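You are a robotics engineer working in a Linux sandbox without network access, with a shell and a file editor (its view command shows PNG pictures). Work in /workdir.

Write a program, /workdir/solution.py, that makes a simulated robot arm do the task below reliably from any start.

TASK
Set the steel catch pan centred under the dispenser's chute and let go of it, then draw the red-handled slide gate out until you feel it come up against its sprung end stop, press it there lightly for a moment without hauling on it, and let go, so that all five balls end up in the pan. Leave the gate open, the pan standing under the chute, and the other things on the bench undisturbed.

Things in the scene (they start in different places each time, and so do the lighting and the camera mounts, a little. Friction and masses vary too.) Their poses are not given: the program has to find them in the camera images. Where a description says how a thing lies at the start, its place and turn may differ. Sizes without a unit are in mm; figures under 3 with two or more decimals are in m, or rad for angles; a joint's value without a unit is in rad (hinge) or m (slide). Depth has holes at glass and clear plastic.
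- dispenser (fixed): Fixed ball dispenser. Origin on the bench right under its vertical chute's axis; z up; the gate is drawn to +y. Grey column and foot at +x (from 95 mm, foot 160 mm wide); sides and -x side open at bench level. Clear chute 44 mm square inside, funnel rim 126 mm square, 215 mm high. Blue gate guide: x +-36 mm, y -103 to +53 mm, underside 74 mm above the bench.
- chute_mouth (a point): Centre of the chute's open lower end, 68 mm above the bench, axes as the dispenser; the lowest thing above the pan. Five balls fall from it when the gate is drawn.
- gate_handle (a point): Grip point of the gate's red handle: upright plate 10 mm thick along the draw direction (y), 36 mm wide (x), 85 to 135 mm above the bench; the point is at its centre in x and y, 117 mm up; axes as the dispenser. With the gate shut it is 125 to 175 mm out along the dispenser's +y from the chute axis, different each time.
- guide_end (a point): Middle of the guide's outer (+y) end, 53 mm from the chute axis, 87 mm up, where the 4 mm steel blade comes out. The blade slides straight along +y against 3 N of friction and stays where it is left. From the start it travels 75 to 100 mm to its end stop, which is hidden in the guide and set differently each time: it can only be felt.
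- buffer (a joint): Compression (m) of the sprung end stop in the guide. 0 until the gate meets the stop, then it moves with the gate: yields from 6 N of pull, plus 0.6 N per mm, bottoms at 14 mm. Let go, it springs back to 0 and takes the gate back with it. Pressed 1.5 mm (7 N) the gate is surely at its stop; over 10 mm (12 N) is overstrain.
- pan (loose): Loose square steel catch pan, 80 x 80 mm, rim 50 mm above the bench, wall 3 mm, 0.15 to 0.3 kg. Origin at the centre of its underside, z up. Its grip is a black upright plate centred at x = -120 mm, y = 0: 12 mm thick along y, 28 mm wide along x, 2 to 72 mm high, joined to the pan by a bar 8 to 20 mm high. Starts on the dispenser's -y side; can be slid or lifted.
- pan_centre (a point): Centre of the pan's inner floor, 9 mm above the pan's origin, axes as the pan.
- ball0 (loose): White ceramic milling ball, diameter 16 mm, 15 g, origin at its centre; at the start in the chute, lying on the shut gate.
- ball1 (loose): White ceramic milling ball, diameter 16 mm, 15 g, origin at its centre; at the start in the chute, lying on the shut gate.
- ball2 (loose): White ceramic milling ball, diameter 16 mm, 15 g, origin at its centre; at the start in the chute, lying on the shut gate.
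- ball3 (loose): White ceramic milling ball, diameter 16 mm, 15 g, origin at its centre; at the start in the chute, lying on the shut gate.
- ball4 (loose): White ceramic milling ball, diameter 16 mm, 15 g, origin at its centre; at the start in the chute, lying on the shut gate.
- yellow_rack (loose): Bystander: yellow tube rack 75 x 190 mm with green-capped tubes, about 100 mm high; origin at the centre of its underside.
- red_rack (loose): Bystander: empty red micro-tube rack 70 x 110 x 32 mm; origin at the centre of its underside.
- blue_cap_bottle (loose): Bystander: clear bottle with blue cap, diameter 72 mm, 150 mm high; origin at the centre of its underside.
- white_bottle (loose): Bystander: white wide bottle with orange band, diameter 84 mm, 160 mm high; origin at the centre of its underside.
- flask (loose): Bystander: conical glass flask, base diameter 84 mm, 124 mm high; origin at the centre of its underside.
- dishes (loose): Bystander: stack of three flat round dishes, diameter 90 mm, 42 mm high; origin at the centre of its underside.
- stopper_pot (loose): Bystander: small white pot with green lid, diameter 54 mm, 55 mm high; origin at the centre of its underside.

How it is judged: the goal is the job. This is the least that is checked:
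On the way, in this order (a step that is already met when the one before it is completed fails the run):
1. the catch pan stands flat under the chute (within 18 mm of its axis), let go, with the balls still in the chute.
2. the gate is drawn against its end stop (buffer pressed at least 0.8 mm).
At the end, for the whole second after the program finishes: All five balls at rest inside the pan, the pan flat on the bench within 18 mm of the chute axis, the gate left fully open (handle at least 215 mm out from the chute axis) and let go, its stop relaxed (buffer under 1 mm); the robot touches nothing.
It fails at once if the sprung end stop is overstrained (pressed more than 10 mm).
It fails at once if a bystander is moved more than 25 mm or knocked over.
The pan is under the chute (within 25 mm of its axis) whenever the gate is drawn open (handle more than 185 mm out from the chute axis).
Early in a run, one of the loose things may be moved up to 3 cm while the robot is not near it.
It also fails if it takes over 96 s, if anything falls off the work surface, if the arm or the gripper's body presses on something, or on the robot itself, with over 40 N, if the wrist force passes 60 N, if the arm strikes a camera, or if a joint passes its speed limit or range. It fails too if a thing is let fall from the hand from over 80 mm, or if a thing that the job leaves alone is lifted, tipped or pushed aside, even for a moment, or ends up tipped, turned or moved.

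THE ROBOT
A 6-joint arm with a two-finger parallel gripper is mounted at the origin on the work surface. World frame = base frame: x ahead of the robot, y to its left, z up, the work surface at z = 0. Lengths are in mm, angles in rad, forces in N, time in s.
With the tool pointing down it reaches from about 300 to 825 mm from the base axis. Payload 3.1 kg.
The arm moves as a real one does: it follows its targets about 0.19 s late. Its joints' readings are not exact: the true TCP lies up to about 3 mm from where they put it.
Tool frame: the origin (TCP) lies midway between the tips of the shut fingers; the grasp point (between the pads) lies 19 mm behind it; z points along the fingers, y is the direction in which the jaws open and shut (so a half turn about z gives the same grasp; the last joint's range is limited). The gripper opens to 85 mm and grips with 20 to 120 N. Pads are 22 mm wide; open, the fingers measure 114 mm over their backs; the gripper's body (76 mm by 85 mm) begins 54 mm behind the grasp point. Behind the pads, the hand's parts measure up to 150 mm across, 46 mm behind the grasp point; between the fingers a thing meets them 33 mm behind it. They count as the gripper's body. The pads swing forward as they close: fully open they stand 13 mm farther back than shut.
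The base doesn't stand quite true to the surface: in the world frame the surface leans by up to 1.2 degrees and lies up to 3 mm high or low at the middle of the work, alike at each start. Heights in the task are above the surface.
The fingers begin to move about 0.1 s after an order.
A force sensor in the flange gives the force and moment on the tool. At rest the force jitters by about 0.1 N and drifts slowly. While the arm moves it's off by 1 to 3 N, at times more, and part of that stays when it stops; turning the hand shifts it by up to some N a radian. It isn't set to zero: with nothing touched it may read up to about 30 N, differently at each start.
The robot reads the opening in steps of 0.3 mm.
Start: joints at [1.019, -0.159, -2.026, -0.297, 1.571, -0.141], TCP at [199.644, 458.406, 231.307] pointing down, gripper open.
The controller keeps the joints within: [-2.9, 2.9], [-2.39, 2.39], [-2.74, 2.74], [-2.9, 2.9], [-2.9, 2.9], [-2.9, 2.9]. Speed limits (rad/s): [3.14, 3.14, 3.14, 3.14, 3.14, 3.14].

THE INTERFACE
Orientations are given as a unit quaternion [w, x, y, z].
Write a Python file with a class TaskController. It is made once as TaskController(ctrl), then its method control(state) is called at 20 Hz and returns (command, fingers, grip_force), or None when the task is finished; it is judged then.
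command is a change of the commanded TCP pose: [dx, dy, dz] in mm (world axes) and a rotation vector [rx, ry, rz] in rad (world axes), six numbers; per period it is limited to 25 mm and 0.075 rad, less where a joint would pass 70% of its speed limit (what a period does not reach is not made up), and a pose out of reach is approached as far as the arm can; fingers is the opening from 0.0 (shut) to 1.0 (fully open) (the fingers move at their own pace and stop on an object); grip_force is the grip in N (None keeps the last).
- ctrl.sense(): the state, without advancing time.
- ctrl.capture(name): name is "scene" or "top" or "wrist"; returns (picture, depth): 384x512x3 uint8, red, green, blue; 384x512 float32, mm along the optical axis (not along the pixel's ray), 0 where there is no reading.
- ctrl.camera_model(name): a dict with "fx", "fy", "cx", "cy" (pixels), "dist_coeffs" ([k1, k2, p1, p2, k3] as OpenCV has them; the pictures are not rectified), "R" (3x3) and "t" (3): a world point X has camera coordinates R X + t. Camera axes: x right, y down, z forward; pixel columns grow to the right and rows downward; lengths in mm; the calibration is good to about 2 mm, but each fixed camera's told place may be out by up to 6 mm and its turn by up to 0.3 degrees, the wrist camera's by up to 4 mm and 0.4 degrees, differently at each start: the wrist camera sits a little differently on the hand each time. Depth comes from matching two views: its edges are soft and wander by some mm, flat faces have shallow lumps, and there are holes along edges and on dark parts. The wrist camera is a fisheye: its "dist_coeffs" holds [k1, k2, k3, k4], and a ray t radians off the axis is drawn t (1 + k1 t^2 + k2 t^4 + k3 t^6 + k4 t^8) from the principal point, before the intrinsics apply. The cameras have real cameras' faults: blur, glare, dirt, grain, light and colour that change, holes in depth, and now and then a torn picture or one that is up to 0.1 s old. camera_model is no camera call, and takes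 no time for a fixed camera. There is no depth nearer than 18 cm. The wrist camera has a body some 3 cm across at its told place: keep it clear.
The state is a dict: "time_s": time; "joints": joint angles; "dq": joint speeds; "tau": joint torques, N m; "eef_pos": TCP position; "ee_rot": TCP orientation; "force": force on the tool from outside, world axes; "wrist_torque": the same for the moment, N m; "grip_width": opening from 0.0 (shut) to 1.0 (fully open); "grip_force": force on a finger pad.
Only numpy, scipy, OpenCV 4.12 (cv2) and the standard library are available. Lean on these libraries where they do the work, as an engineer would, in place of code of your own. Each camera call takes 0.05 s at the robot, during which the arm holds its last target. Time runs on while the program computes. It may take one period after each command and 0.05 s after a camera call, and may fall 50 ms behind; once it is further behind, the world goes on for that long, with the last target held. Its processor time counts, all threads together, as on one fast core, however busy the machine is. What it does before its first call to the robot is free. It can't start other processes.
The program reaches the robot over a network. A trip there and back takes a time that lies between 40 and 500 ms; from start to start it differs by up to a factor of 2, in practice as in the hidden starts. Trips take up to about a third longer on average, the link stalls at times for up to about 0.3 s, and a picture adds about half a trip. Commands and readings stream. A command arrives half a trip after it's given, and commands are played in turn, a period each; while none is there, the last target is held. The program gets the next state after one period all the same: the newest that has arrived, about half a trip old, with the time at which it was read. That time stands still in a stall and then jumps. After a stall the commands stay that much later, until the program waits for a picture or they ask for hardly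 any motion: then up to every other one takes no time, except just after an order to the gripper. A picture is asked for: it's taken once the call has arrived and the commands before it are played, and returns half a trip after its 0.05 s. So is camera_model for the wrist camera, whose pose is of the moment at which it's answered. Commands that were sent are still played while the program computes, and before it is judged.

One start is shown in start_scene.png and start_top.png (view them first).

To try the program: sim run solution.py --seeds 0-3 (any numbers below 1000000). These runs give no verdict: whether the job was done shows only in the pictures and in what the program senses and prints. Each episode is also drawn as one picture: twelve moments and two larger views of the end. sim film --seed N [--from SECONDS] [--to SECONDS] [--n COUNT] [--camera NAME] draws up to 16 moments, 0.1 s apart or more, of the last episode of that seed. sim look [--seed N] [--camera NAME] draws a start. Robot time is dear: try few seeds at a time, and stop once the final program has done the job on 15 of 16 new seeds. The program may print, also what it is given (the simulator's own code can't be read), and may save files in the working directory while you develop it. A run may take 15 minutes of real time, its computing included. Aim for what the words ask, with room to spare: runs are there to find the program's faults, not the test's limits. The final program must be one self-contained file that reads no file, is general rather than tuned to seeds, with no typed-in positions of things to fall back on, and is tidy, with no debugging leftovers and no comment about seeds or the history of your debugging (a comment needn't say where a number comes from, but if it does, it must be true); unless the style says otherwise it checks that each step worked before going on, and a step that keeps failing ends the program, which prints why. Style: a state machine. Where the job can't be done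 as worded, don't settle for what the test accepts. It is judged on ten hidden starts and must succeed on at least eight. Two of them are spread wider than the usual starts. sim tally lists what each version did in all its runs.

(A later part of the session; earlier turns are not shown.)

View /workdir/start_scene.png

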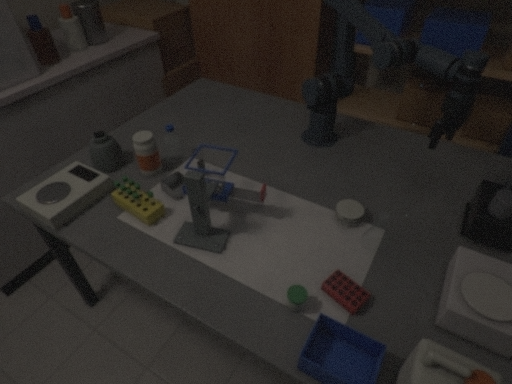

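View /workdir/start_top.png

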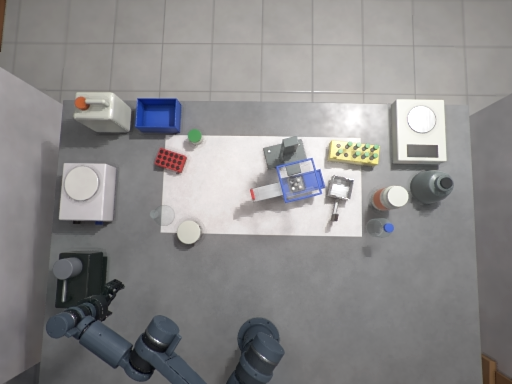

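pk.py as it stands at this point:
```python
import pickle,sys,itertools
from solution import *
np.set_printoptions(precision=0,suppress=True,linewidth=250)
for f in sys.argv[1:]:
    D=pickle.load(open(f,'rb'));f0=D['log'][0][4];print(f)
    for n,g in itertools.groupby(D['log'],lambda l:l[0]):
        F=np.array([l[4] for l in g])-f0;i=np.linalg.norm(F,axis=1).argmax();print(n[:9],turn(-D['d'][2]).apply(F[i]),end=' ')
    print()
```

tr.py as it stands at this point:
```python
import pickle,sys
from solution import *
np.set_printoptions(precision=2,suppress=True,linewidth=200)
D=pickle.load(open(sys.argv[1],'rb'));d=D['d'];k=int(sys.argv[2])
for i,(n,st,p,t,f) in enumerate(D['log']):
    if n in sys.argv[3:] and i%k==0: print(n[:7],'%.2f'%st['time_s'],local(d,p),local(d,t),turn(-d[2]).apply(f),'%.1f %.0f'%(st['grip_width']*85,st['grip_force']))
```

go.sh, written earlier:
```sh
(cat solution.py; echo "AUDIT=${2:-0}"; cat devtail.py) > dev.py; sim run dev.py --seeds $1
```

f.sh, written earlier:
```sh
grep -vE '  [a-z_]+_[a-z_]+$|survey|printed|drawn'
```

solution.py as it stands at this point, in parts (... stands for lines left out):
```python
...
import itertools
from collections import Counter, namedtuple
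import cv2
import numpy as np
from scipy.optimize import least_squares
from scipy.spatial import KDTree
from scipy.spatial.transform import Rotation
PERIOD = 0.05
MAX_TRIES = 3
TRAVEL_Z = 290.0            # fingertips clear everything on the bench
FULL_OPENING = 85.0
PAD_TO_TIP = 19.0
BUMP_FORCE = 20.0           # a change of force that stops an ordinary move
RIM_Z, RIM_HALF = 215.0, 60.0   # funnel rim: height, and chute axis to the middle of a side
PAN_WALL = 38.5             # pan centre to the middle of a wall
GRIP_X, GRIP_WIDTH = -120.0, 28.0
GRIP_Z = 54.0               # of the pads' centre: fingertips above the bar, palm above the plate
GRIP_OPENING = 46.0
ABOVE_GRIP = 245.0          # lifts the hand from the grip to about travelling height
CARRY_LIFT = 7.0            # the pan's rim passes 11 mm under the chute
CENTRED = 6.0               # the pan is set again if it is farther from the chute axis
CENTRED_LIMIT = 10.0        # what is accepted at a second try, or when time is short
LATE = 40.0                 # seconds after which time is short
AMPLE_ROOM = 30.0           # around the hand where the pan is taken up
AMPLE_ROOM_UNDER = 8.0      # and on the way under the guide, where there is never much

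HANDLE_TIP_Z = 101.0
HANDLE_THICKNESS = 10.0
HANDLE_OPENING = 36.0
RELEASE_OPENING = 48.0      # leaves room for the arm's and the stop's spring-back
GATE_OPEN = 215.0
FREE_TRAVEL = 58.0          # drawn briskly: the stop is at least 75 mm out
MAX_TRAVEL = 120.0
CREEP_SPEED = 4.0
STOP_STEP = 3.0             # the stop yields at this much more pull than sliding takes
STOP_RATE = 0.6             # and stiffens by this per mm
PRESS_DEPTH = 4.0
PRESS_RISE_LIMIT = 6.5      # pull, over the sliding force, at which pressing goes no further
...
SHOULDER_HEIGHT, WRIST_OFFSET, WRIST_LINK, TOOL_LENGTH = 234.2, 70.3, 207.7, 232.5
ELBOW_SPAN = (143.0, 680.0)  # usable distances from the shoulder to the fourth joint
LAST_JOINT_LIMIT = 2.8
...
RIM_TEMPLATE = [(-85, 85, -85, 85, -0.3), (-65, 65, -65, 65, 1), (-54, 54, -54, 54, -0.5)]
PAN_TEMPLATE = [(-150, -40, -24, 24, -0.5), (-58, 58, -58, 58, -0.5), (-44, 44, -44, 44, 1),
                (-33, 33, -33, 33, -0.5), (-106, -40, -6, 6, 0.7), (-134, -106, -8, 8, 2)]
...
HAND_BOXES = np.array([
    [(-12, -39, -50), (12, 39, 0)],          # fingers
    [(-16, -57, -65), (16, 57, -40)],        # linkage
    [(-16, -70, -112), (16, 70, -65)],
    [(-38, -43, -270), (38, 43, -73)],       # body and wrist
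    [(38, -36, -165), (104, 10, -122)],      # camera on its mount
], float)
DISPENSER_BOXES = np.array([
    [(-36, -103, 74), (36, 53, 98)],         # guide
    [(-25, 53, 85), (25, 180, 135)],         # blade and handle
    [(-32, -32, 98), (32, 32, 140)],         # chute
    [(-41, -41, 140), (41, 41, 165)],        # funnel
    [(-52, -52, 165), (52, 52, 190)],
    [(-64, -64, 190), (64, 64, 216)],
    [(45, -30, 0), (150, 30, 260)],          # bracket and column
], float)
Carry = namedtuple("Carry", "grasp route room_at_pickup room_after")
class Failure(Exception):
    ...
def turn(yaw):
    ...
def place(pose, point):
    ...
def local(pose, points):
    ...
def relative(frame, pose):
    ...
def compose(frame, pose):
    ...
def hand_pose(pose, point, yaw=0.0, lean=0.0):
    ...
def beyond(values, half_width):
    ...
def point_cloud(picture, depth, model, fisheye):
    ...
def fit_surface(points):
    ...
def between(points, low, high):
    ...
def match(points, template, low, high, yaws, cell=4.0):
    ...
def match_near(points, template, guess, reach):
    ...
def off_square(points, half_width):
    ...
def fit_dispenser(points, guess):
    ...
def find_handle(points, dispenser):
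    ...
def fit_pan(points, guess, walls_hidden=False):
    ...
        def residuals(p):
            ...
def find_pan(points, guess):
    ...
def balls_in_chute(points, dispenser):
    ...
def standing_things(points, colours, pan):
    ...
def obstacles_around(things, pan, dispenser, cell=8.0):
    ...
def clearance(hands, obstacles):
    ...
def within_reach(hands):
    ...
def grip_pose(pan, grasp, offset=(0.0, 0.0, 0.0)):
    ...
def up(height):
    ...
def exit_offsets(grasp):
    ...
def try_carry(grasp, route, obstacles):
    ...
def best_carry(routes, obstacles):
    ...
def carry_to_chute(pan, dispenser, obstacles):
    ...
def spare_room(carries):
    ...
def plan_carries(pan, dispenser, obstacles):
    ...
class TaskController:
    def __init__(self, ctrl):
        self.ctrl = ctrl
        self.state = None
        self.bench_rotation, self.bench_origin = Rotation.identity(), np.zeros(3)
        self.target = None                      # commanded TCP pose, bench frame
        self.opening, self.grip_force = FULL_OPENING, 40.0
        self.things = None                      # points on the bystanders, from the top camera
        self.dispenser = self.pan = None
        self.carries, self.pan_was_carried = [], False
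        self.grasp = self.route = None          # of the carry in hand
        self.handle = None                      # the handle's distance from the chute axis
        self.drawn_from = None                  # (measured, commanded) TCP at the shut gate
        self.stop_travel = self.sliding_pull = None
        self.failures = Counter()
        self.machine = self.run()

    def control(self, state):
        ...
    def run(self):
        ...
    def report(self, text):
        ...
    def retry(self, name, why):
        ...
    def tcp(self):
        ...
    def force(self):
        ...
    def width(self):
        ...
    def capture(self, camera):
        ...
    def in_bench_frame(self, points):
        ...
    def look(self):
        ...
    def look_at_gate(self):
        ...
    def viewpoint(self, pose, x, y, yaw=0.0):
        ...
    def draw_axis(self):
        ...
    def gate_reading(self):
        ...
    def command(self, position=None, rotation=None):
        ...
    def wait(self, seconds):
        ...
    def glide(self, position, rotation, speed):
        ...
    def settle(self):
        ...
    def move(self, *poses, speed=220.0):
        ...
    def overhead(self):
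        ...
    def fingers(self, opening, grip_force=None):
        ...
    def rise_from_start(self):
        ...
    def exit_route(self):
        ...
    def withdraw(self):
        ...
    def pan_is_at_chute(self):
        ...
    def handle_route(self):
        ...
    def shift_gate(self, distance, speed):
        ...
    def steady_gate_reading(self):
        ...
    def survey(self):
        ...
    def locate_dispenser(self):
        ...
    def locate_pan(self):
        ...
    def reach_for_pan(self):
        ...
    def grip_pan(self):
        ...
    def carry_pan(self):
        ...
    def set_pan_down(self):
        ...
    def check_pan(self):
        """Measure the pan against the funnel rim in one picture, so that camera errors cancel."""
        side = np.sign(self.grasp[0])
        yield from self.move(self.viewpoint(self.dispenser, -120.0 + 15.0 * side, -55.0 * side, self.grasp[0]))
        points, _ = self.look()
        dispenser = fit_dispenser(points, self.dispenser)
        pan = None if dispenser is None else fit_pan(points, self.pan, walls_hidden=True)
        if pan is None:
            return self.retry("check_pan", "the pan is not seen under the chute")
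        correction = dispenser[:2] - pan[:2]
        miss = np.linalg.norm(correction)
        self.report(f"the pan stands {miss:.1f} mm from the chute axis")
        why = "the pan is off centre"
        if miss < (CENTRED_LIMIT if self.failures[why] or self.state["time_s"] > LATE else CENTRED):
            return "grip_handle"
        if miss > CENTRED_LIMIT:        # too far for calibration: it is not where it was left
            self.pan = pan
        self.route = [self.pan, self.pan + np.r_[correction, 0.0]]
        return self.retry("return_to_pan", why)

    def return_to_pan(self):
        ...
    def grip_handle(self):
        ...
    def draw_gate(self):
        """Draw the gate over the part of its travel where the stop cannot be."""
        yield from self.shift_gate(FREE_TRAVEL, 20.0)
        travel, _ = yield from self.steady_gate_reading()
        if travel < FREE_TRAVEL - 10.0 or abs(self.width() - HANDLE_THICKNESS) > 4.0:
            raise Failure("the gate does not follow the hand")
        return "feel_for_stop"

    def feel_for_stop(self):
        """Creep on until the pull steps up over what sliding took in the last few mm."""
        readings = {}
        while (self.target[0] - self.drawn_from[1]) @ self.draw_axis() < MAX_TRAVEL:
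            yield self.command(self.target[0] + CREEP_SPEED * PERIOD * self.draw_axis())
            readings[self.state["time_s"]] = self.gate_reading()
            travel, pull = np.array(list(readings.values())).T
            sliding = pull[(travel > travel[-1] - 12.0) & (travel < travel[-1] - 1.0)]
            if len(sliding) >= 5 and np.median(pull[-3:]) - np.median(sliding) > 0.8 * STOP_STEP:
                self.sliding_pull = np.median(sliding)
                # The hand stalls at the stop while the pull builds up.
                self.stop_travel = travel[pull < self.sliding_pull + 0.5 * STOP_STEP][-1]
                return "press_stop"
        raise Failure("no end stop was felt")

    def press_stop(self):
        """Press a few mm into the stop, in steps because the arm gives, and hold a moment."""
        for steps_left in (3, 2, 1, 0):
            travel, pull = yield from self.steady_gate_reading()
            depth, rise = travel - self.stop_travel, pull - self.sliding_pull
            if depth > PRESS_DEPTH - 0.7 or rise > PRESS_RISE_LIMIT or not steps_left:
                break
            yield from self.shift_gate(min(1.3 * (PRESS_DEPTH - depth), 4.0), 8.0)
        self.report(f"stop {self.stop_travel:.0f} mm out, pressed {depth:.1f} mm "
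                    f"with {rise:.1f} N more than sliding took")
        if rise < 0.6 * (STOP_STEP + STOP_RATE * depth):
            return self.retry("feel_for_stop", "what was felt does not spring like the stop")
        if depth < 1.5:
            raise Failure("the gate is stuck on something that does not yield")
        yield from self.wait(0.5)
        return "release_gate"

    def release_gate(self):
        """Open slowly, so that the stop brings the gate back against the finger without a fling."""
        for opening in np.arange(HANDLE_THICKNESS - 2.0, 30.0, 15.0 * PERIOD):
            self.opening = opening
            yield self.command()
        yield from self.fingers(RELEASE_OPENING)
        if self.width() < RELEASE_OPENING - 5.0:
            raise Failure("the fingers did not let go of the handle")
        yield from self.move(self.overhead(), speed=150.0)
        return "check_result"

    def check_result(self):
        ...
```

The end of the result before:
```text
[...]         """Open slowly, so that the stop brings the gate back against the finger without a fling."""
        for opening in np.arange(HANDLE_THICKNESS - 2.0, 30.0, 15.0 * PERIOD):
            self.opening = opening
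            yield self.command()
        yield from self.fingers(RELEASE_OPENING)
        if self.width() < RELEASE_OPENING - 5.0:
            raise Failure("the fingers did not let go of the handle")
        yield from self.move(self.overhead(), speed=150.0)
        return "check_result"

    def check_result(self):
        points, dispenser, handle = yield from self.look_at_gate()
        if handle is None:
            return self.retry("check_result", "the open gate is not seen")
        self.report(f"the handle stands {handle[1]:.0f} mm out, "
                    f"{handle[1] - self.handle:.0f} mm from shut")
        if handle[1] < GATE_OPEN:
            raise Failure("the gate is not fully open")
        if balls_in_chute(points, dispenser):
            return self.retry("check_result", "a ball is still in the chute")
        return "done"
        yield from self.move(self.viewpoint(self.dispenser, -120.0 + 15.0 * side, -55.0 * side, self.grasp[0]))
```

```bash
cd /workdir; python3 - <<'E'
s=open('solution.py').read()
def rep(a,b):
    global s
    assert s.count(a)==1,a
    s=s.replace(a,b)
rep('''        yield from self.move(self.viewpoint(self.dispenser, -120.0 + 15.0 * side, -55.0 * side, self.grasp[0]))
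''','''        view = self.viewpoint(self.dispenser, GRIP_X + 15.0 * side, -55.0 * side, self.grasp[0])
        yield from self.move(view)
''')
rep('''            sliding = pull[(travel > travel[-1] - 12.0) & (travel < travel[-1] - 1.0)]
''','''            sliding = pull[(travel > max(travel[-1] - 12.0, travel[0] + 1.0)) & (travel < travel[-1] - 1.0)]
''')
rep("# of the carry in hand","# of the present carry")
rep("        self.carries, self.pan_was_carried = [], False\n","        self.carries = []                       # those still to be made\n        self.pan_was_carried = False\n")
open('solution.py','w').write(s)
E
md5sum solution.py; sim run solution.py --seeds 300-303 | grep -vE '  [a-z_]+_[a-z_]+$|survey|printed'; sim run solution.py --seeds 304-307 | grep -vE '  [a-z_]+_[a-z_]+$|survey|printed'
```

```text
b483e3dcf67b73374f7316985f8e9261  solution.py
seed 300: ran (56.0 s, 0.17 s of it while the program computed)
  peaks (forces smoothed over 0.04 s; joint_speed as a share of its limit): {'wrist_N': 23.42, 'joint_speed': 0.46}
      7.4 s  hand leaning 0 degrees, with 30 and 9 mm of room
     25.4 s  the pan stands 3.7 mm from the chute axis
     47.9 s  stop 90 mm out, pressed 3.7 mm with 5.2 N more than sliding took
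     54.1 s  the handle stands 243 mm out, 87 mm from shut
     54.1 s  done
seed 301: ran (56.36 s, 0.41 s of it while the program computed)
  peaks (forces smoothed over 0.04 s; joint_speed as a share of its limit): {'wrist_N': 36.66, 'joint_speed': 0.38}
      6.7 s  hand leaning 0 degrees, with 10 and 9 mm of room
     24.6 s  the pan stands 1.0 mm from the chute axis
     48.3 s  stop 99 mm out, pressed 4.3 mm with 5.4 N more than sliding took
     54.6 s  the handle stands 242 mm out, 99 mm from shut
     54.6 s  done
seed 302: ran (54.51 s, 0.24 s of it while the program computed)
  peaks (forces smoothed over 0.04 s; joint_speed as a share of its limit): {'wrist_N': 21.76, 'joint_speed': 0.47}
      7.3 s  hand leaning 0 degrees, with 30 and 9 mm of room
     26.6 s  the pan stands 1.1 mm from the chute axis
     46.4 s  stop 79 mm out, pressed 3.8 mm with 5.2 N more than sliding took
     52.7 s  the handle stands 229 mm out, 78 mm from shut
     52.7 s  done
seed 303: ran (58.16 s, 0.23 s of it while the program computed)
  peaks (forces smoothed over 0.04 s; joint_speed as a share of its limit): {'wrist_N': 19.46, 'joint_speed': 0.39}
      7.0 s  hand leaning 0 degrees, with 28 and 9 mm of room
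     25.8 s  the pan stands 5.3 mm from the chute axis
     50.0 s  stop 97 mm out, pressed 4.1 mm with 5.4 N more than sliding took
     56.2 s  the handle stands 226 mm out, 94 mm from shut
     56.2 s  done
seed 300 drawn, picture: /workdir/pics/film_38_300.png
seed 301 drawn, picture: /workdir/pics/film_38_301.png
seed 302 drawn, picture: /workdir/pics/film_38_302.png
seed 303 drawn, picture: /workdir/pics/film_38_303.png
4 run
seed 304: ran (73.08 s, 0.33 s of it while the program computed)
  peaks (forces smoothed over 0.04 s; joint_speed as a share of its limit): {'wrist_N': 11.67, 'joint_speed': 0.46}
      8.3 s  hand leaning 0 degrees, with 30 and 9 mm of room
     29.2 s  the pan stands 7.0 mm from the chute axis
     29.2 s  the pan is off centre
     43.2 s  the pan stands 1.8 mm from the chute axis
     64.9 s  stop 91 mm out, pressed 4.1 mm with 5.3 N more than sliding took
     71.1 s  the handle stands 242 mm out, 91 mm from shut
     71.1 s  done
seed 305: ran (59.63 s, 0.36 s of it while the program computed)
  peaks (forces smoothed over 0.04 s; joint_speed as a share of its limit): {'wrist_N': 16.8, 'joint_speed': 0.48}
      7.4 s  hand leaning 0 degrees, with 30 and 9 mm of room
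     26.6 s  the pan stands 4.0 mm from the chute axis
     51.7 s  stop 98 mm out, pressed 4.1 mm with 5.3 N more than sliding took
     57.9 s  the handle stands 239 mm out, 98 mm from shut
     57.9 s  done
seed 306: ran (58.91 s, 0.4 s of it while the program computed)
  peaks (forces smoothed over 0.04 s; joint_speed as a share of its limit): {'wrist_N': 21.71, 'joint_speed': 0.51}
      6.9 s  hand leaning 0 degrees, with 30 and 9 mm of room
     25.8 s  the pan stands 3.5 mm from the chute axis
     51.0 s  stop 102 mm out, pressed 3.8 mm with 5.3 N more than sliding took
     57.1 s  the handle stands 244 mm out, 99 mm from shut
     57.1 s  done
seed 307: ran (81.94 s, 0.5 s of it while the program computed)
  peaks (forces smoothed over 0.04 s; joint_speed as a share of its limit): {'wrist_N': 28.95, 'joint_speed': 0.49}
      7.3 s  hand leaning -10 degrees, with 30 and 9 mm of room
     13.3 s  the pan has moved
     16.0 s  hand leaning -10 degrees, with 30 and 9 mm of room
     35.8 s  the pan stands 7.0 mm from the chute axis
     35.8 s  the pan is off centre
     49.9 s  the pan stands 3.5 mm from the chute axis
     73.5 s  stop 98 mm out, pressed 3.9 mm with 5.6 N more than sliding took
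     80.2 s  the handle stands 227 mm out, 94 mm from shut
     80.2 s  done
seed 304 drawn, picture: /workdir/pics/film_42_304.png
seed 305 drawn, picture: /workdir/pics/film_42_305.png
seed 306 drawn, picture: /workdir/pics/film_42_306.png
seed 307 drawn, picture: /workdir/pics/film_42_307.png
4 run
```

```bash
cd /workdir; sh go.sh 301 | sh f.sh; f=$(ls -t data/r*.pkl | head -1); python3 pk.py $f; python3 tr.py $f 8 grip_handle draw_gate feel_for_stop press_stop release_gate | tail -62
```

```text
seed 301: ran (56.43 s, 0.48 s of it while the program computed)
  peaks (forces smoothed over 0.04 s; joint_speed as a share of its limit): {'wrist_N': 36.66, 'joint_speed': 0.38}
      6.7 s  hand leaning 0 degrees, with 10 and 9 mm of room
       disp [ 4.7723e+02 -1.4133e+02  2.6000e-01] pan [ 5.4594e+02 -2.8700e+02 -1.4000e-01] rel [  29.51 -158.33   -0.4 ] handle 142.8 grasp [-1.57  0.  ]
     24.6 s  the pan stands 1.0 mm from the chute axis
     48.3 s  stop 99 mm out, pressed 4.3 mm with 5.4 N more than sliding took
     54.6 s  the handle stands 242 mm out, 99 mm from shut
     54.6 s  done
    /workdir/data/r477_-141.pkl
1 run
data/r477_-141.pkl
survey [1. 1. 1.] locate_di [0. 2. 0.] locate_pa [2. 4. 0.] reach_for [5. 1. 1.] grip_pan [4. 1. 2.] carry_pan [ 9.  5. -2.] set_pan_d [-5.  7. 13.] check_pan [ 7.  7. -1.] grip_hand [ 3.  3. -0.] draw_gate [-33.  -2.  14.] feel_for_ [-28.  -1.  10.] press_sto [-21.  -7.   5.] release_g [-21.  -7.   4.] check_res [ 1.  3. -1.] 
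grip_ha 28.44 [-40.62 158.94 104.72] [-42. 160. 101.] [-1.86 -4.13  5.66] 35.9 0
grip_ha 28.83 [-41.59 160.05 101.84] [-42.   148.21 101.  ] [-2.13 -3.87  6.18] 35.9 0
grip_ha 29.23 [-43.55 152.27  98.35] [-25.67 144.28 101.  ] [-2.6  -4.43  5.53] 35.9 0
grip_ha 29.64 [-22.33 142.25 101.24] [ -0.   144.28 101.  ] [-2.92 -4.66  5.54] 35.9 0
grip_ha 30.02 [ -1.22 144.22 101.37] [ -0.   144.28 101.  ] [-2.03 -4.39  5.76] 35.9 0
grip_ha 30.43 [  0.12 144.4  101.49] [ -0.   144.28 101.  ] [-2.31 -4.39  5.58] 35.6 0
grip_ha 30.82 [ -0.21 143.29 101.56] [ -0.   144.28 101.  ] [-2.55 -5.85  5.62] 9.8 28
draw_ga 31.23 [ -0.16 143.41 101.55] [ -0.   146.96 101.  ] [-3.72 -7.39  5.88] 9.8 28
draw_ga 31.62 [  0.19 145.75 101.41] [ -0.   154.51 101.  ] [-16.12  -7.89  12.97] 9.8 29
draw_ga 32.04 [  0.63 152.57 101.33] [ -0.   165.52 101.  ] [-30.75  -7.82  16.9 ] 9.8 30
draw_ga 32.43 [  0.74 163.53 101.33] [  0.   177.97 101.  ] [-33.39  -7.66  18.09] 9.8 30
draw_ga 32.84 [  0.8  173.36 101.33] [ -0.   189.56 101.  ] [-33.57  -7.87  18.53] 9.8 30
draw_ga 33.24 [  0.87 185.3  101.33] [  0.   198.13 101.  ] [-35.18  -7.84  19.15] 9.8 30
draw_ga 33.63 [  0.92 194.49 101.33] [  0.   202.11 101.  ] [-35.31  -7.63  19.67] 9.8 30
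draw_ga 34.04 [  1.07 199.68 101.31] [  0.   202.28 101.  ] [-31.87  -7.89  16.97] 9.8 30
draw_ga 34.43 [  1.19 200.47 101.29] [  0.   202.28 101.  ] [-27.77  -7.67  13.93] 9.8 29
feel_fo 34.84 [  1.19 200.49 101.29] [  0.   202.48 101.  ] [-27.74  -7.74  13.91] 9.8 29
feel_fo 35.23 [  1.22 200.82 101.28] [  0.   204.08 101.  ] [-28.59  -7.95  14.77] 9.8 30
feel_fo 35.64 [  1.23 202.4  101.27] [  0.   205.68 101.  ] [-29.13  -7.57  15.11] 9.8 30
feel_fo 36.03 [  1.24 204.03 101.28] [  0.   207.28 101.  ] [-29.07  -7.26  15.17] 9.8 30
feel_fo 36.42 [  1.25 205.62 101.28] [  0.   208.88 101.  ] [-29.64  -7.5   15.46] 9.8 30
feel_fo 36.83 [  1.35 207.36 101.27] [  0.   210.48 101.  ] [-27.17  -7.63  13.42] 9.8 29
feel_fo 37.23 [  1.37 208.99 101.27] [  0.   212.08 101.  ] [-27.23  -7.58  13.51] 9.8 29
feel_fo 37.63 [  1.38 210.62 101.27] [  0.   213.68 101.  ] [-27.47  -7.69  13.55] 9.8 29
feel_fo 38.02 [  1.39 212.21 101.28] [  0.   215.28 101.  ] [-27.59  -7.76  13.66] 9.8 29
feel_fo 38.41 [  1.49 213.82 101.27] [  0.   216.88 101.  ] [-25.62  -7.93  12.21] 9.8 29
feel_fo 38.83 [  1.65 215.55 101.25] [  0.   218.48 101.  ] [-25.02  -7.9   11.59] 9.8 29
feel_fo 39.23 [  1.6  217.22 101.28] [  0.   220.08 101.  ] [-22.78  -7.69  10.49] 9.8 29
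feel_fo 39.63 [  1.61 218.88 101.28] [  0.   221.68 101.  ] [-23.28  -7.68  10.26] 9.8 29
feel_fo 40.02 [  1.62 220.47 101.28] [  0.   223.28 101.  ] [-23.65  -7.43  10.6 ] 9.8 29
feel_fo 40.44 [  1.61 222.19 101.29] [  0.   224.88 101.  ] [-23.37  -7.13  10.46] 9.8 29
feel_fo 40.83 [  1.6  223.77 101.27] [  0.   226.48 101.  ] [-23.07  -7.62  10.81] 9.8 29
feel_fo 41.23 [  1.6  225.4  101.29] [  0.   228.08 101.  ] [-22.58  -7.68  10.65] 9.8 29
feel_fo 41.64 [  1.61 227.09 101.29] [  0.   229.68 101.  ] [-22.63  -7.22  10.67] 9.8 29
feel_fo 42.03 [  1.62 228.69 101.29] [  0.   231.28 101.  ] [-22.78  -7.28  10.79] 9.8 29
feel_fo 42.42 [  1.63 230.28 101.29] [  0.   232.88 101.  ] [-23.03  -7.7   11.05] 9.8 29
feel_fo 42.83 [  1.64 231.91 101.3 ] [  0.   234.48 101.  ] [-23.29  -8.01  11.28] 9.8 29
feel_fo 43.16 [  1.64 233.27 101.3 ] [  0.   236.08 101.  ] [-23.09  -7.74  10.71] 9.8 29
feel_fo 43.63 [  1.65 235.05 101.3 ] [  0.   237.68 101.  ] [-23.42  -7.5   10.51] 9.8 29
feel_fo 44.03 [  1.66 236.67 101.3 ] [  0.   239.28 101.  ] [-23.33  -7.72  10.73] 9.8 29
feel_fo 44.41 [  1.67 238.19 101.3 ] [  0.   240.88 101.  ] [-23.38  -7.56  10.48] 9.8 29
feel_fo 44.84 [  1.68 239.96 101.31] [  0.   242.48 101.  ] [-23.36  -7.48  10.77] 9.8 29
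feel_fo 45.23 [  1.68 241.56 101.31] [  0.   244.08 101.  ] [-23.13  -7.52  10.72] 9.8 29
feel_fo 45.63 [  1.68 243.12 101.3 ] [  0.   245.68 101.  ] [-23.04  -8.08  10.87] 9.8 29
press_s 46.04 [  1.68 244.03 101.29] [  0.   246.08 101.  ] [-23.23 -11.6   10.34] 9.8 29
press_s 46.44 [  1.69 244.39 101.29] [  0.   246.08 101.  ] [-23.25 -11.53  10.45] 9.8 29
press_s 46.83 [  1.68 244.4  101.29] [  0.   246.19 101.  ] [-23.3  -11.47  10.68] 9.8 29
press_s 47.21 [  1.69 244.69 101.29] [  0.   249.63 101.  ] [-23.19 -11.71  10.38] 9.8 29
press_s 47.64 [  1.71 247.3  101.28] [  0.   249.63 101.  ] [-23.96 -13.25  10.07] 9.8 30
press_s 48.02 [  1.7  247.44 101.27] [  0.   249.63 101.  ] [-23.9  -13.07  10.11] 9.8 30
press_s 48.43 [  1.71 247.44 101.28] [  0.   249.63 101.  ] [-23.77 -13.15  10.04] 9.8 30
release 48.83 [  1.7  247.44 101.27] [  0.   249.63 101.  ] [-23.95 -12.89  10.1 ] 9.8 30
release 49.24 [  1.71 247.44 101.28] [  0.   249.63 101.  ] [-23.77 -13.03  10.1 ] 9.8 30
release 49.63 [  2.3  247.59 101.76] [  0.   249.63 101.  ] [ -5.1  -11.52   1.23] 14.8 4
release 50.03 [  2.56 248.41 102.04] [  0.   249.63 101.  ] [-2.83 -8.08  2.16] 20.8 2
release 50.42 [  1.2  250.18 102.28] [  0.   249.63 101.  ] [-1.9  -4.1   5.12] 26.7 0
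release 50.83 [  0.33 250.36 101.63] [  0.   249.63 101.  ] [-1.96 -4.26  5.67] 48.0 0
release 51.23 [  0.2  250.38 101.5 ] [  0.   249.63 111.82] [-1.83 -4.29  5.69] 48.0 0
release 51.63 [ -3.   250.92 113.53] [  0.   249.63 184.11] [-2.8  -3.98  4.83] 48.0 0
release 52.02 [ -1.43 250.5  184.05] [  0.   249.63 266.23] [-2.34 -4.04  4.69] 48.0 0
release 52.43 [ -1.14 250.27 264.13] [  0.   249.63 290.  ] [-2.45 -3.79  6.19] 48.0 0
release 52.84 [ -0.41 250.08 288.72] [  0.   249.63 290.  ] [-2.12 -4.28  5.25] 48.0 0
```

```bash
cd /workdir; cp solution.py v2.py; python3 - <<'E'
s=open('solution.py').read()
def rep(a,b):
    global s
    assert s.count(a)==1,a
    s=s.replace(a,b)
rep('''        """Draw the gate over the part of its travel where the stop cannot be."""
''','''        """Draw the gate over the part of its travel where the stop cannot be.

        The handle is held with a little play: clamped, it would take heavy side loads from the arm.
        """
        self.opening, self.grip_force = self.width() + HANDLE_PLAY, 60.0
        yield from self.wait(0.3)
''')
rep("FREE_TRAVEL - 10.0 or abs(self.width() - HANDLE_THICKNESS) > 4.0:","FREE_TRAVEL - 10.0:")
rep("HANDLE_OPENING = 36.0\n","HANDLE_OPENING = 36.0\nHANDLE_PLAY = 2.5\n")
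rep("travel[0] + 1.0","travel[0] + 3.0")
rep("rise < 0.6 * (STOP_STEP","rise < 0.65 * (STOP_STEP")
rep("np.arange(HANDLE_THICKNESS - 2.0, 30.0,","np.arange(self.opening, 30.0,")
open('solution.py','w').write(s)
E
sh go.sh 301,307 | sh f.sh; python3 pk.py $(ls -t data/r*.pkl | head -2); f=data/r477_-141.pkl; python3 tr.py $f 12 draw_gate feel_for_stop|head -22;  python3 tr.py $f 3 feel_for_stop press_stop release_gate | tail -62 | head -52
```

```text
seed 301: ran (56.48 s, 0.53 s of it while the program computed)
  peaks (forces smoothed over 0.04 s; joint_speed as a share of its limit): {'wrist_N': 16.24, 'joint_speed': 0.38}
      6.7 s  hand leaning 0 degrees, with 10 and 9 mm of room
       disp [ 4.7723e+02 -1.4133e+02  2.6000e-01] pan [ 5.4594e+02 -2.8700e+02 -1.4000e-01] rel [  29.51 -158.33   -0.4 ] handle 142.8 grasp [-1.57  0.  ]
     24.6 s  the pan stands 1.0 mm from the chute axis
     48.8 s  stop 100 mm out, pressed 4.2 mm with 5.4 N more than sliding took
     54.7 s  the handle stands 242 mm out, 99 mm from shut
     54.7 s  done
    /workdir/data/r477_-141.pkl
seed 307: ran (82.24 s, 0.61 s of it while the program computed)
  peaks (forces smoothed over 0.04 s; joint_speed as a share of its limit): {'wrist_N': 12.33, 'joint_speed': 0.49}
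      7.3 s  hand leaning -10 degrees, with 30 and 9 mm of room
       disp [ 6.1892e+02 -4.3500e+01  2.5000e-01] pan [ 4.8308e+02 -3.9198e+02 -3.0000e-01] rel [-217.7  -304.14   -0.55] handle 132.9 grasp [ 1.57 -0.17]
     13.3 s  the pan has moved
     16.0 s  hand leaning -10 degrees, with 30 and 9 mm of room
       disp [ 6.1892e+02 -4.3500e+01  2.5000e-01] pan [ 4.8263e+02 -3.9215e+02 -3.1000e-01] rel [-218.17 -304.19   -0.55] handle 132.9 grasp [ 1.57 -0.17]
     35.8 s  the pan stands 7.0 mm from the chute axis
     35.8 s  the pan is off centre
     49.9 s  the pan stands 3.5 mm from the chute axis
     74.0 s  stop 99 mm out, pressed 4.0 mm with 5.4 N more than sliding took
     80.4 s  the handle stands 226 mm out, 94 mm from shut
     80.4 s  done
    /workdir/data/r618_-43.pkl
2 run
data/r618_-43.pkl
survey [-0.  0. -2.] locate_di [ 1. -5. -0.] locate_pa [ 2. -3.  0.] reach_for [ 2. -3. -0.] locate_pa [ 2. -3.  0.] reach_for [ 2. -2.  0.] grip_pan [-3. -0. -1.] carry_pan [-2. -2. -3.] set_pan_d [-9.  2.  9.] check_pan [-3. -0. -2.] return_to [-3. -1. -0.] grip_pan [-4.  0.  1.] carry_pan [-3. -1. -3.] set_pan_d [-8.  1.  8.] check_pan [-1.  4. -1.] grip_hand [ 2. -4. -2.] draw_gate [ 5. -5.  1.] feel_for_ [ 2. -7. -1.] press_sto [  4. -10.  -2.] release_g [  2. -10.  -2.] check_res [ -3. -13.  -0.] 
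data/r477_-141.pkl
survey [1. 1. 1.] locate_di [0. 2. 0.] locate_pa [2. 4. 0.] reach_for [5. 1. 1.] grip_pan [4. 1. 2.] carry_pan [ 9.  5. -2.] set_pan_d [-5.  7. 13.] check_pan [ 7.  7. -1.] grip_hand [4. 2. 0.] draw_gate [ 4. -2. -1.] feel_for_ [ 1. -4.  0.] press_sto [ 1. -7. -0.] release_g [ 0. -7. -1.] check_res [ 2.  4. -1.] 
draw_ga 31.49 [ -0.37 143.38 101.37] [ -0.   145.34 101.  ] [-2.47 -4.6   5.54] 12.2 0
draw_ga 32.09 [  0.42 146.51 101.4 ] [ -0.   155.73 101.  ] [-5.27 -7.65  5.9 ] 12.2 2
draw_ga 32.69 [  1.17 159.74 102.52] [ -0.   173.28 101.  ] [ 0.75 -7.97  3.98] 12.2 2
draw_ga 33.29 [  0.48 177.66 101.91] [  0.   190.83 101.  ] [-0.54 -7.55  8.07] 12.2 2
draw_ga 33.89 [  0.2  194.21 101.48] [ -0.   201.22 101.  ] [-0.62 -8.23  7.89] 12.2 2
draw_ga 34.48 [  0.08 202.08 101.34] [  0.   202.28 101.  ] [-0.57 -7.64  6.86] 12.2 2
draw_ga 35.09 [  0.06 202.43 101.35] [  0.   202.28 101.  ] [-0.13 -7.69  6.32] 12.2 2
feel_fo 35.68 [  0.08 202.93 101.37] [  0.   204.28 101.  ] [-0.87 -7.56  5.55] 12.2 2
feel_fo 36.28 [  0.04 205.35 101.38] [  0.   206.68 101.  ] [-0.51 -7.71  5.62] 12.2 2
feel_fo 36.89 [  0.03 207.74 101.36] [  0.   209.08 101.  ] [-1.88 -7.49  5.77] 12.2 2
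feel_fo 37.48 [  0.05 210.12 101.36] [  0.   211.48 101.  ] [-2.53 -7.4   5.54] 12.2 2
feel_fo 38.09 [  0.07 212.55 101.38] [  0.   213.88 101.  ] [-2.59 -7.76  5.28] 12.2 2
feel_fo 38.68 [  0.09 214.79 101.43] [  0.   216.28 101.  ] [-2.78 -7.91  5.03] 12.2 2
feel_fo 39.30 [  0.14 217.26 101.48] [  0.   218.68 101.  ] [-2.9  -7.67  4.59] 12.2 2
feel_fo 39.89 [  0.15 219.63 101.49] [  0.   221.08 101.  ] [-3.53 -7.66  4.64] 12.2 2
feel_fo 40.50 [  0.17 222.06 101.5 ] [  0.   223.48 101.  ] [-3.61 -7.37  4.6 ] 12.2 2
feel_fo 41.10 [  0.18 224.47 101.52] [  0.   225.88 101.  ] [-3.69 -7.62  4.24] 12.2 2
feel_fo 41.68 [  0.14 226.84 101.5 ] [  0.   228.28 101.  ] [-2.85 -7.35  5.04] 12.2 2
feel_fo 42.29 [  0.17 229.39 101.49] [  0.   230.68 101.  ] [-3.44 -7.36  5.62] 12.2 2
feel_fo 42.88 [  0.19 231.77 101.49] [  0.   233.08 101.  ] [-3.98 -8.    5.85] 12.2 2
feel_fo 43.49 [  0.2  234.12 101.5 ] [  0.   235.48 101.  ] [-4.01 -8.03  5.25] 12.2 2
feel_fo 44.10 [  0.2  236.52 101.5 ] [  0.   237.88 101.  ] [-4.24 -7.68  5.19] 12.2 2
feel_fo 43.79 [  0.17 235.3  101.5 ] [  0.   236.68 101.  ] [-3.54 -7.63  5.58] 12.2 2
feel_fo 43.93 [  0.18 235.86 101.5 ] [  0.   237.28 101.  ] [-3.99 -7.79  5.15] 12.2 2
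feel_fo 44.10 [  0.2  236.52 101.5 ] [  0.   237.88 101.  ] [-4.24 -7.68  5.19] 12.2 2
feel_fo 44.25 [  0.14 237.15 101.48] [  0.   238.48 101.  ] [-2.93 -7.6   5.37] 12.2 2
feel_fo 44.39 [  0.15 237.73 101.49] [  0.   239.08 101.  ] [-2.72 -7.37  5.4 ] 12.2 2
feel_fo 44.54 [  0.15 238.32 101.48] [  0.   239.68 101.  ] [-2.7  -7.47  5.86] 12.2 2
feel_fo 44.67 [  0.15 238.82 101.48] [  0.   240.28 101.  ] [-2.9  -7.39  6.05] 12.2 2
feel_fo 44.85 [  0.14 239.41 101.48] [  0.   240.88 101.  ] [-2.82 -7.51  6.05] 12.2 2
feel_fo 45.00 [  0.15 240.01 101.47] [  0.   241.48 101.  ] [-2.69 -7.36  6.29] 12.2 2
feel_fo 45.14 [  0.15 240.58 101.46] [  0.   242.08 101.  ] [-2.97 -7.52  6.4 ] 12.2 2
feel_fo 45.29 [  0.16 241.17 101.45] [  0.   242.68 101.  ] [-3.02 -7.32  6.92] 12.2 2
feel_fo 45.44 [  0.16 241.77 101.44] [  0.   243.28 101.  ] [-3.24 -7.42  7.1 ] 12.2 2
feel_fo 45.60 [  0.12 242.44 101.5 ] [  0.   243.88 101.  ] [-2.3  -7.49  6.27] 12.2 2
feel_fo 45.75 [  0.13 243.04 101.5 ] [  0.   244.48 101.  ] [-2.56 -7.66  6.25] 12.2 2
feel_fo 45.90 [  0.14 243.63 101.49] [  0.   245.08 101.  ] [-2.95 -7.75  6.23] 12.2 2
feel_fo 46.05 [  0.14 244.23 101.49] [  0.   245.68 101.  ] [-3.18 -8.1   6.46] 12.2 2
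feel_fo 46.18 [  0.11 244.25 101.49] [  0.   246.28 101.  ] [ -2.14 -10.22   5.85] 12.2 3
press_s 46.34 [  0.1  244.54 101.49] [  0.   246.28 101.  ] [ -2.05 -11.27   5.46] 12.2 3
press_s 46.49 [  0.1  245.01 101.49] [  0.   246.28 101.  ] [ -2.06 -11.53   5.23] 12.2 3
press_s 46.64 [  0.1  245.28 101.49] [  0.   246.28 101.  ] [ -2.02 -11.38   5.08] 12.2 3
press_s 46.79 [  0.1  245.34 101.49] [  0.   246.28 101.  ] [ -2.21 -11.46   5.41] 12.2 3
press_s 46.94 [  0.11 245.35 101.49] [  0.   246.28 101.  ] [ -2.03 -11.33   5.57] 12.2 3
press_s 47.10 [  0.1  245.36 101.49] [  0.   246.28 101.  ] [ -2.02 -11.33   5.43] 12.2 3
press_s 47.23 [  0.11 245.36 101.49] [  0.   246.28 101.  ] [ -2.11 -11.29   5.37] 12.2 3
press_s 47.39 [  0.1  245.36 101.49] [  0.   247.05 101.  ] [ -2.03 -11.29   5.6 ] 12.2 3
press_s 47.54 [  0.1  245.36 101.49] [  0.   248.74 101.  ] [ -2.13 -11.43   5.47] 12.2 3
press_s 47.69 [  0.11 245.73 101.49] [  0.   249.94 101.  ] [ -2.06 -11.57   5.57] 12.2 3
press_s 47.84 [  0.12 246.88 101.48] [  0.   250.03 101.  ] [ -2.36 -11.93   5.09] 12.2 4
press_s 47.99 [  0.11 247.88 101.48] [  0.   250.03 101.  ] [ -2.21 -12.52   4.69] 12.2 4
press_s 48.13 [  0.11 248.32 101.48] [  0.   250.03 101.  ] [ -2.19 -12.81   5.28] 12.2 4
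press_s 48.29 [  0.11 248.44 101.48] [  0.   250.03 101.  ] [ -2.3  -12.75   5.19] 12.2 4
press_s 48.44 [  0.11 248.46 101.48] [  0.   250.03 101.  ] [ -2.55 -13.     5.1 ] 12.2 4
press_s 48.60 [  0.11 248.46 101.48] [  0.   250.03 101.  ] [ -2.31 -12.91   5.16] 12.2 4
press_s 48.74 [  0.11 248.46 101.48] [  0.   250.03 101.  ] [ -2.36 -12.91   5.06] 12.2 4
press_s 48.84 [  0.11 248.46 101.48] [  0.   250.03 101.  ] [ -2.32 -12.79   5.04] 12.2 4
press_s 49.05 [  0.11 248.46 101.48] [  0.   250.03 101.  ] [ -2.37 -12.78   5.2 ] 12.2 4
press_s 49.19 [  0.11 248.46 101.48] [  0.   250.03 101.  ] [ -2.27 -12.79   5.14] 12.2 4
release 49.34 [  0.11 248.46 101.48] [  0.   250.03 101.  ] [ -2.33 -12.95   5.04] 12.2 4
release 49.49 [  0.11 248.46 101.48] [  0.   250.03 101.  ] [ -2.46 -12.86   5.05] 12.2 4
release 49.64 [  0.13 248.53 101.48] [  0.   250.03 101.  ] [ -1.97 -11.18   5.11] 13.3 4
release 49.78 [  0.11 248.54 101.46] [  0.   250.03 101.  ] [ -2.08 -12.19   4.79] 15.4 4
release 49.95 [  0.1  248.66 101.43] [  0.   250.03 101.  ] [ -1.58 -10.98   4.31] 18.1 3
release 50.10 [  0.08 248.74 101.38] [  0.   250.03 101.  ] [ -0.97 -10.38   3.05] 20.2 3
release 50.23 [  0.05 249.1  101.33] [  0.   250.03 101.  ] [ -0.82 -10.     2.29] 21.9 3
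release 50.39 [ -0.03 250.26 101.23] [  0.   250.03 101.  ] [-1.91 -4.5   5.02] 24.6 0
release 50.55 [  0.01 250.71 101.24] [  0.   250.03 101.  ] [-1.97 -4.38  5.44] 27.0 0
release 50.68 [  0.09 250.75 101.5 ] [  0.   250.03 101.  ] [-2.09 -4.2   5.75] 28.8 0
release 50.83 [  0.15 250.88 101.56] [  0.   250.03 101.  ] [-1.9  -4.31  5.91] 42.7 0
release 50.99 [  0.15 250.9  101.56] [  0.   250.03 101.  ] [-2.09 -4.25  5.8 ] 48.0 0
release 51.13 [  0.15 250.9  101.56] [  0.   250.03 101.  ] [-1.84 -4.14  5.73] 48.0 0
release 51.30 [  0.15 250.9  101.55] [  0.   250.03 107.14] [-2.08 -4.23  5.66] 48.0 0
release 51.44 [  0.14 250.89 101.59] [  0.   250.03 124.77] [-1.91 -3.95  5.4 ] 48.0 0
```

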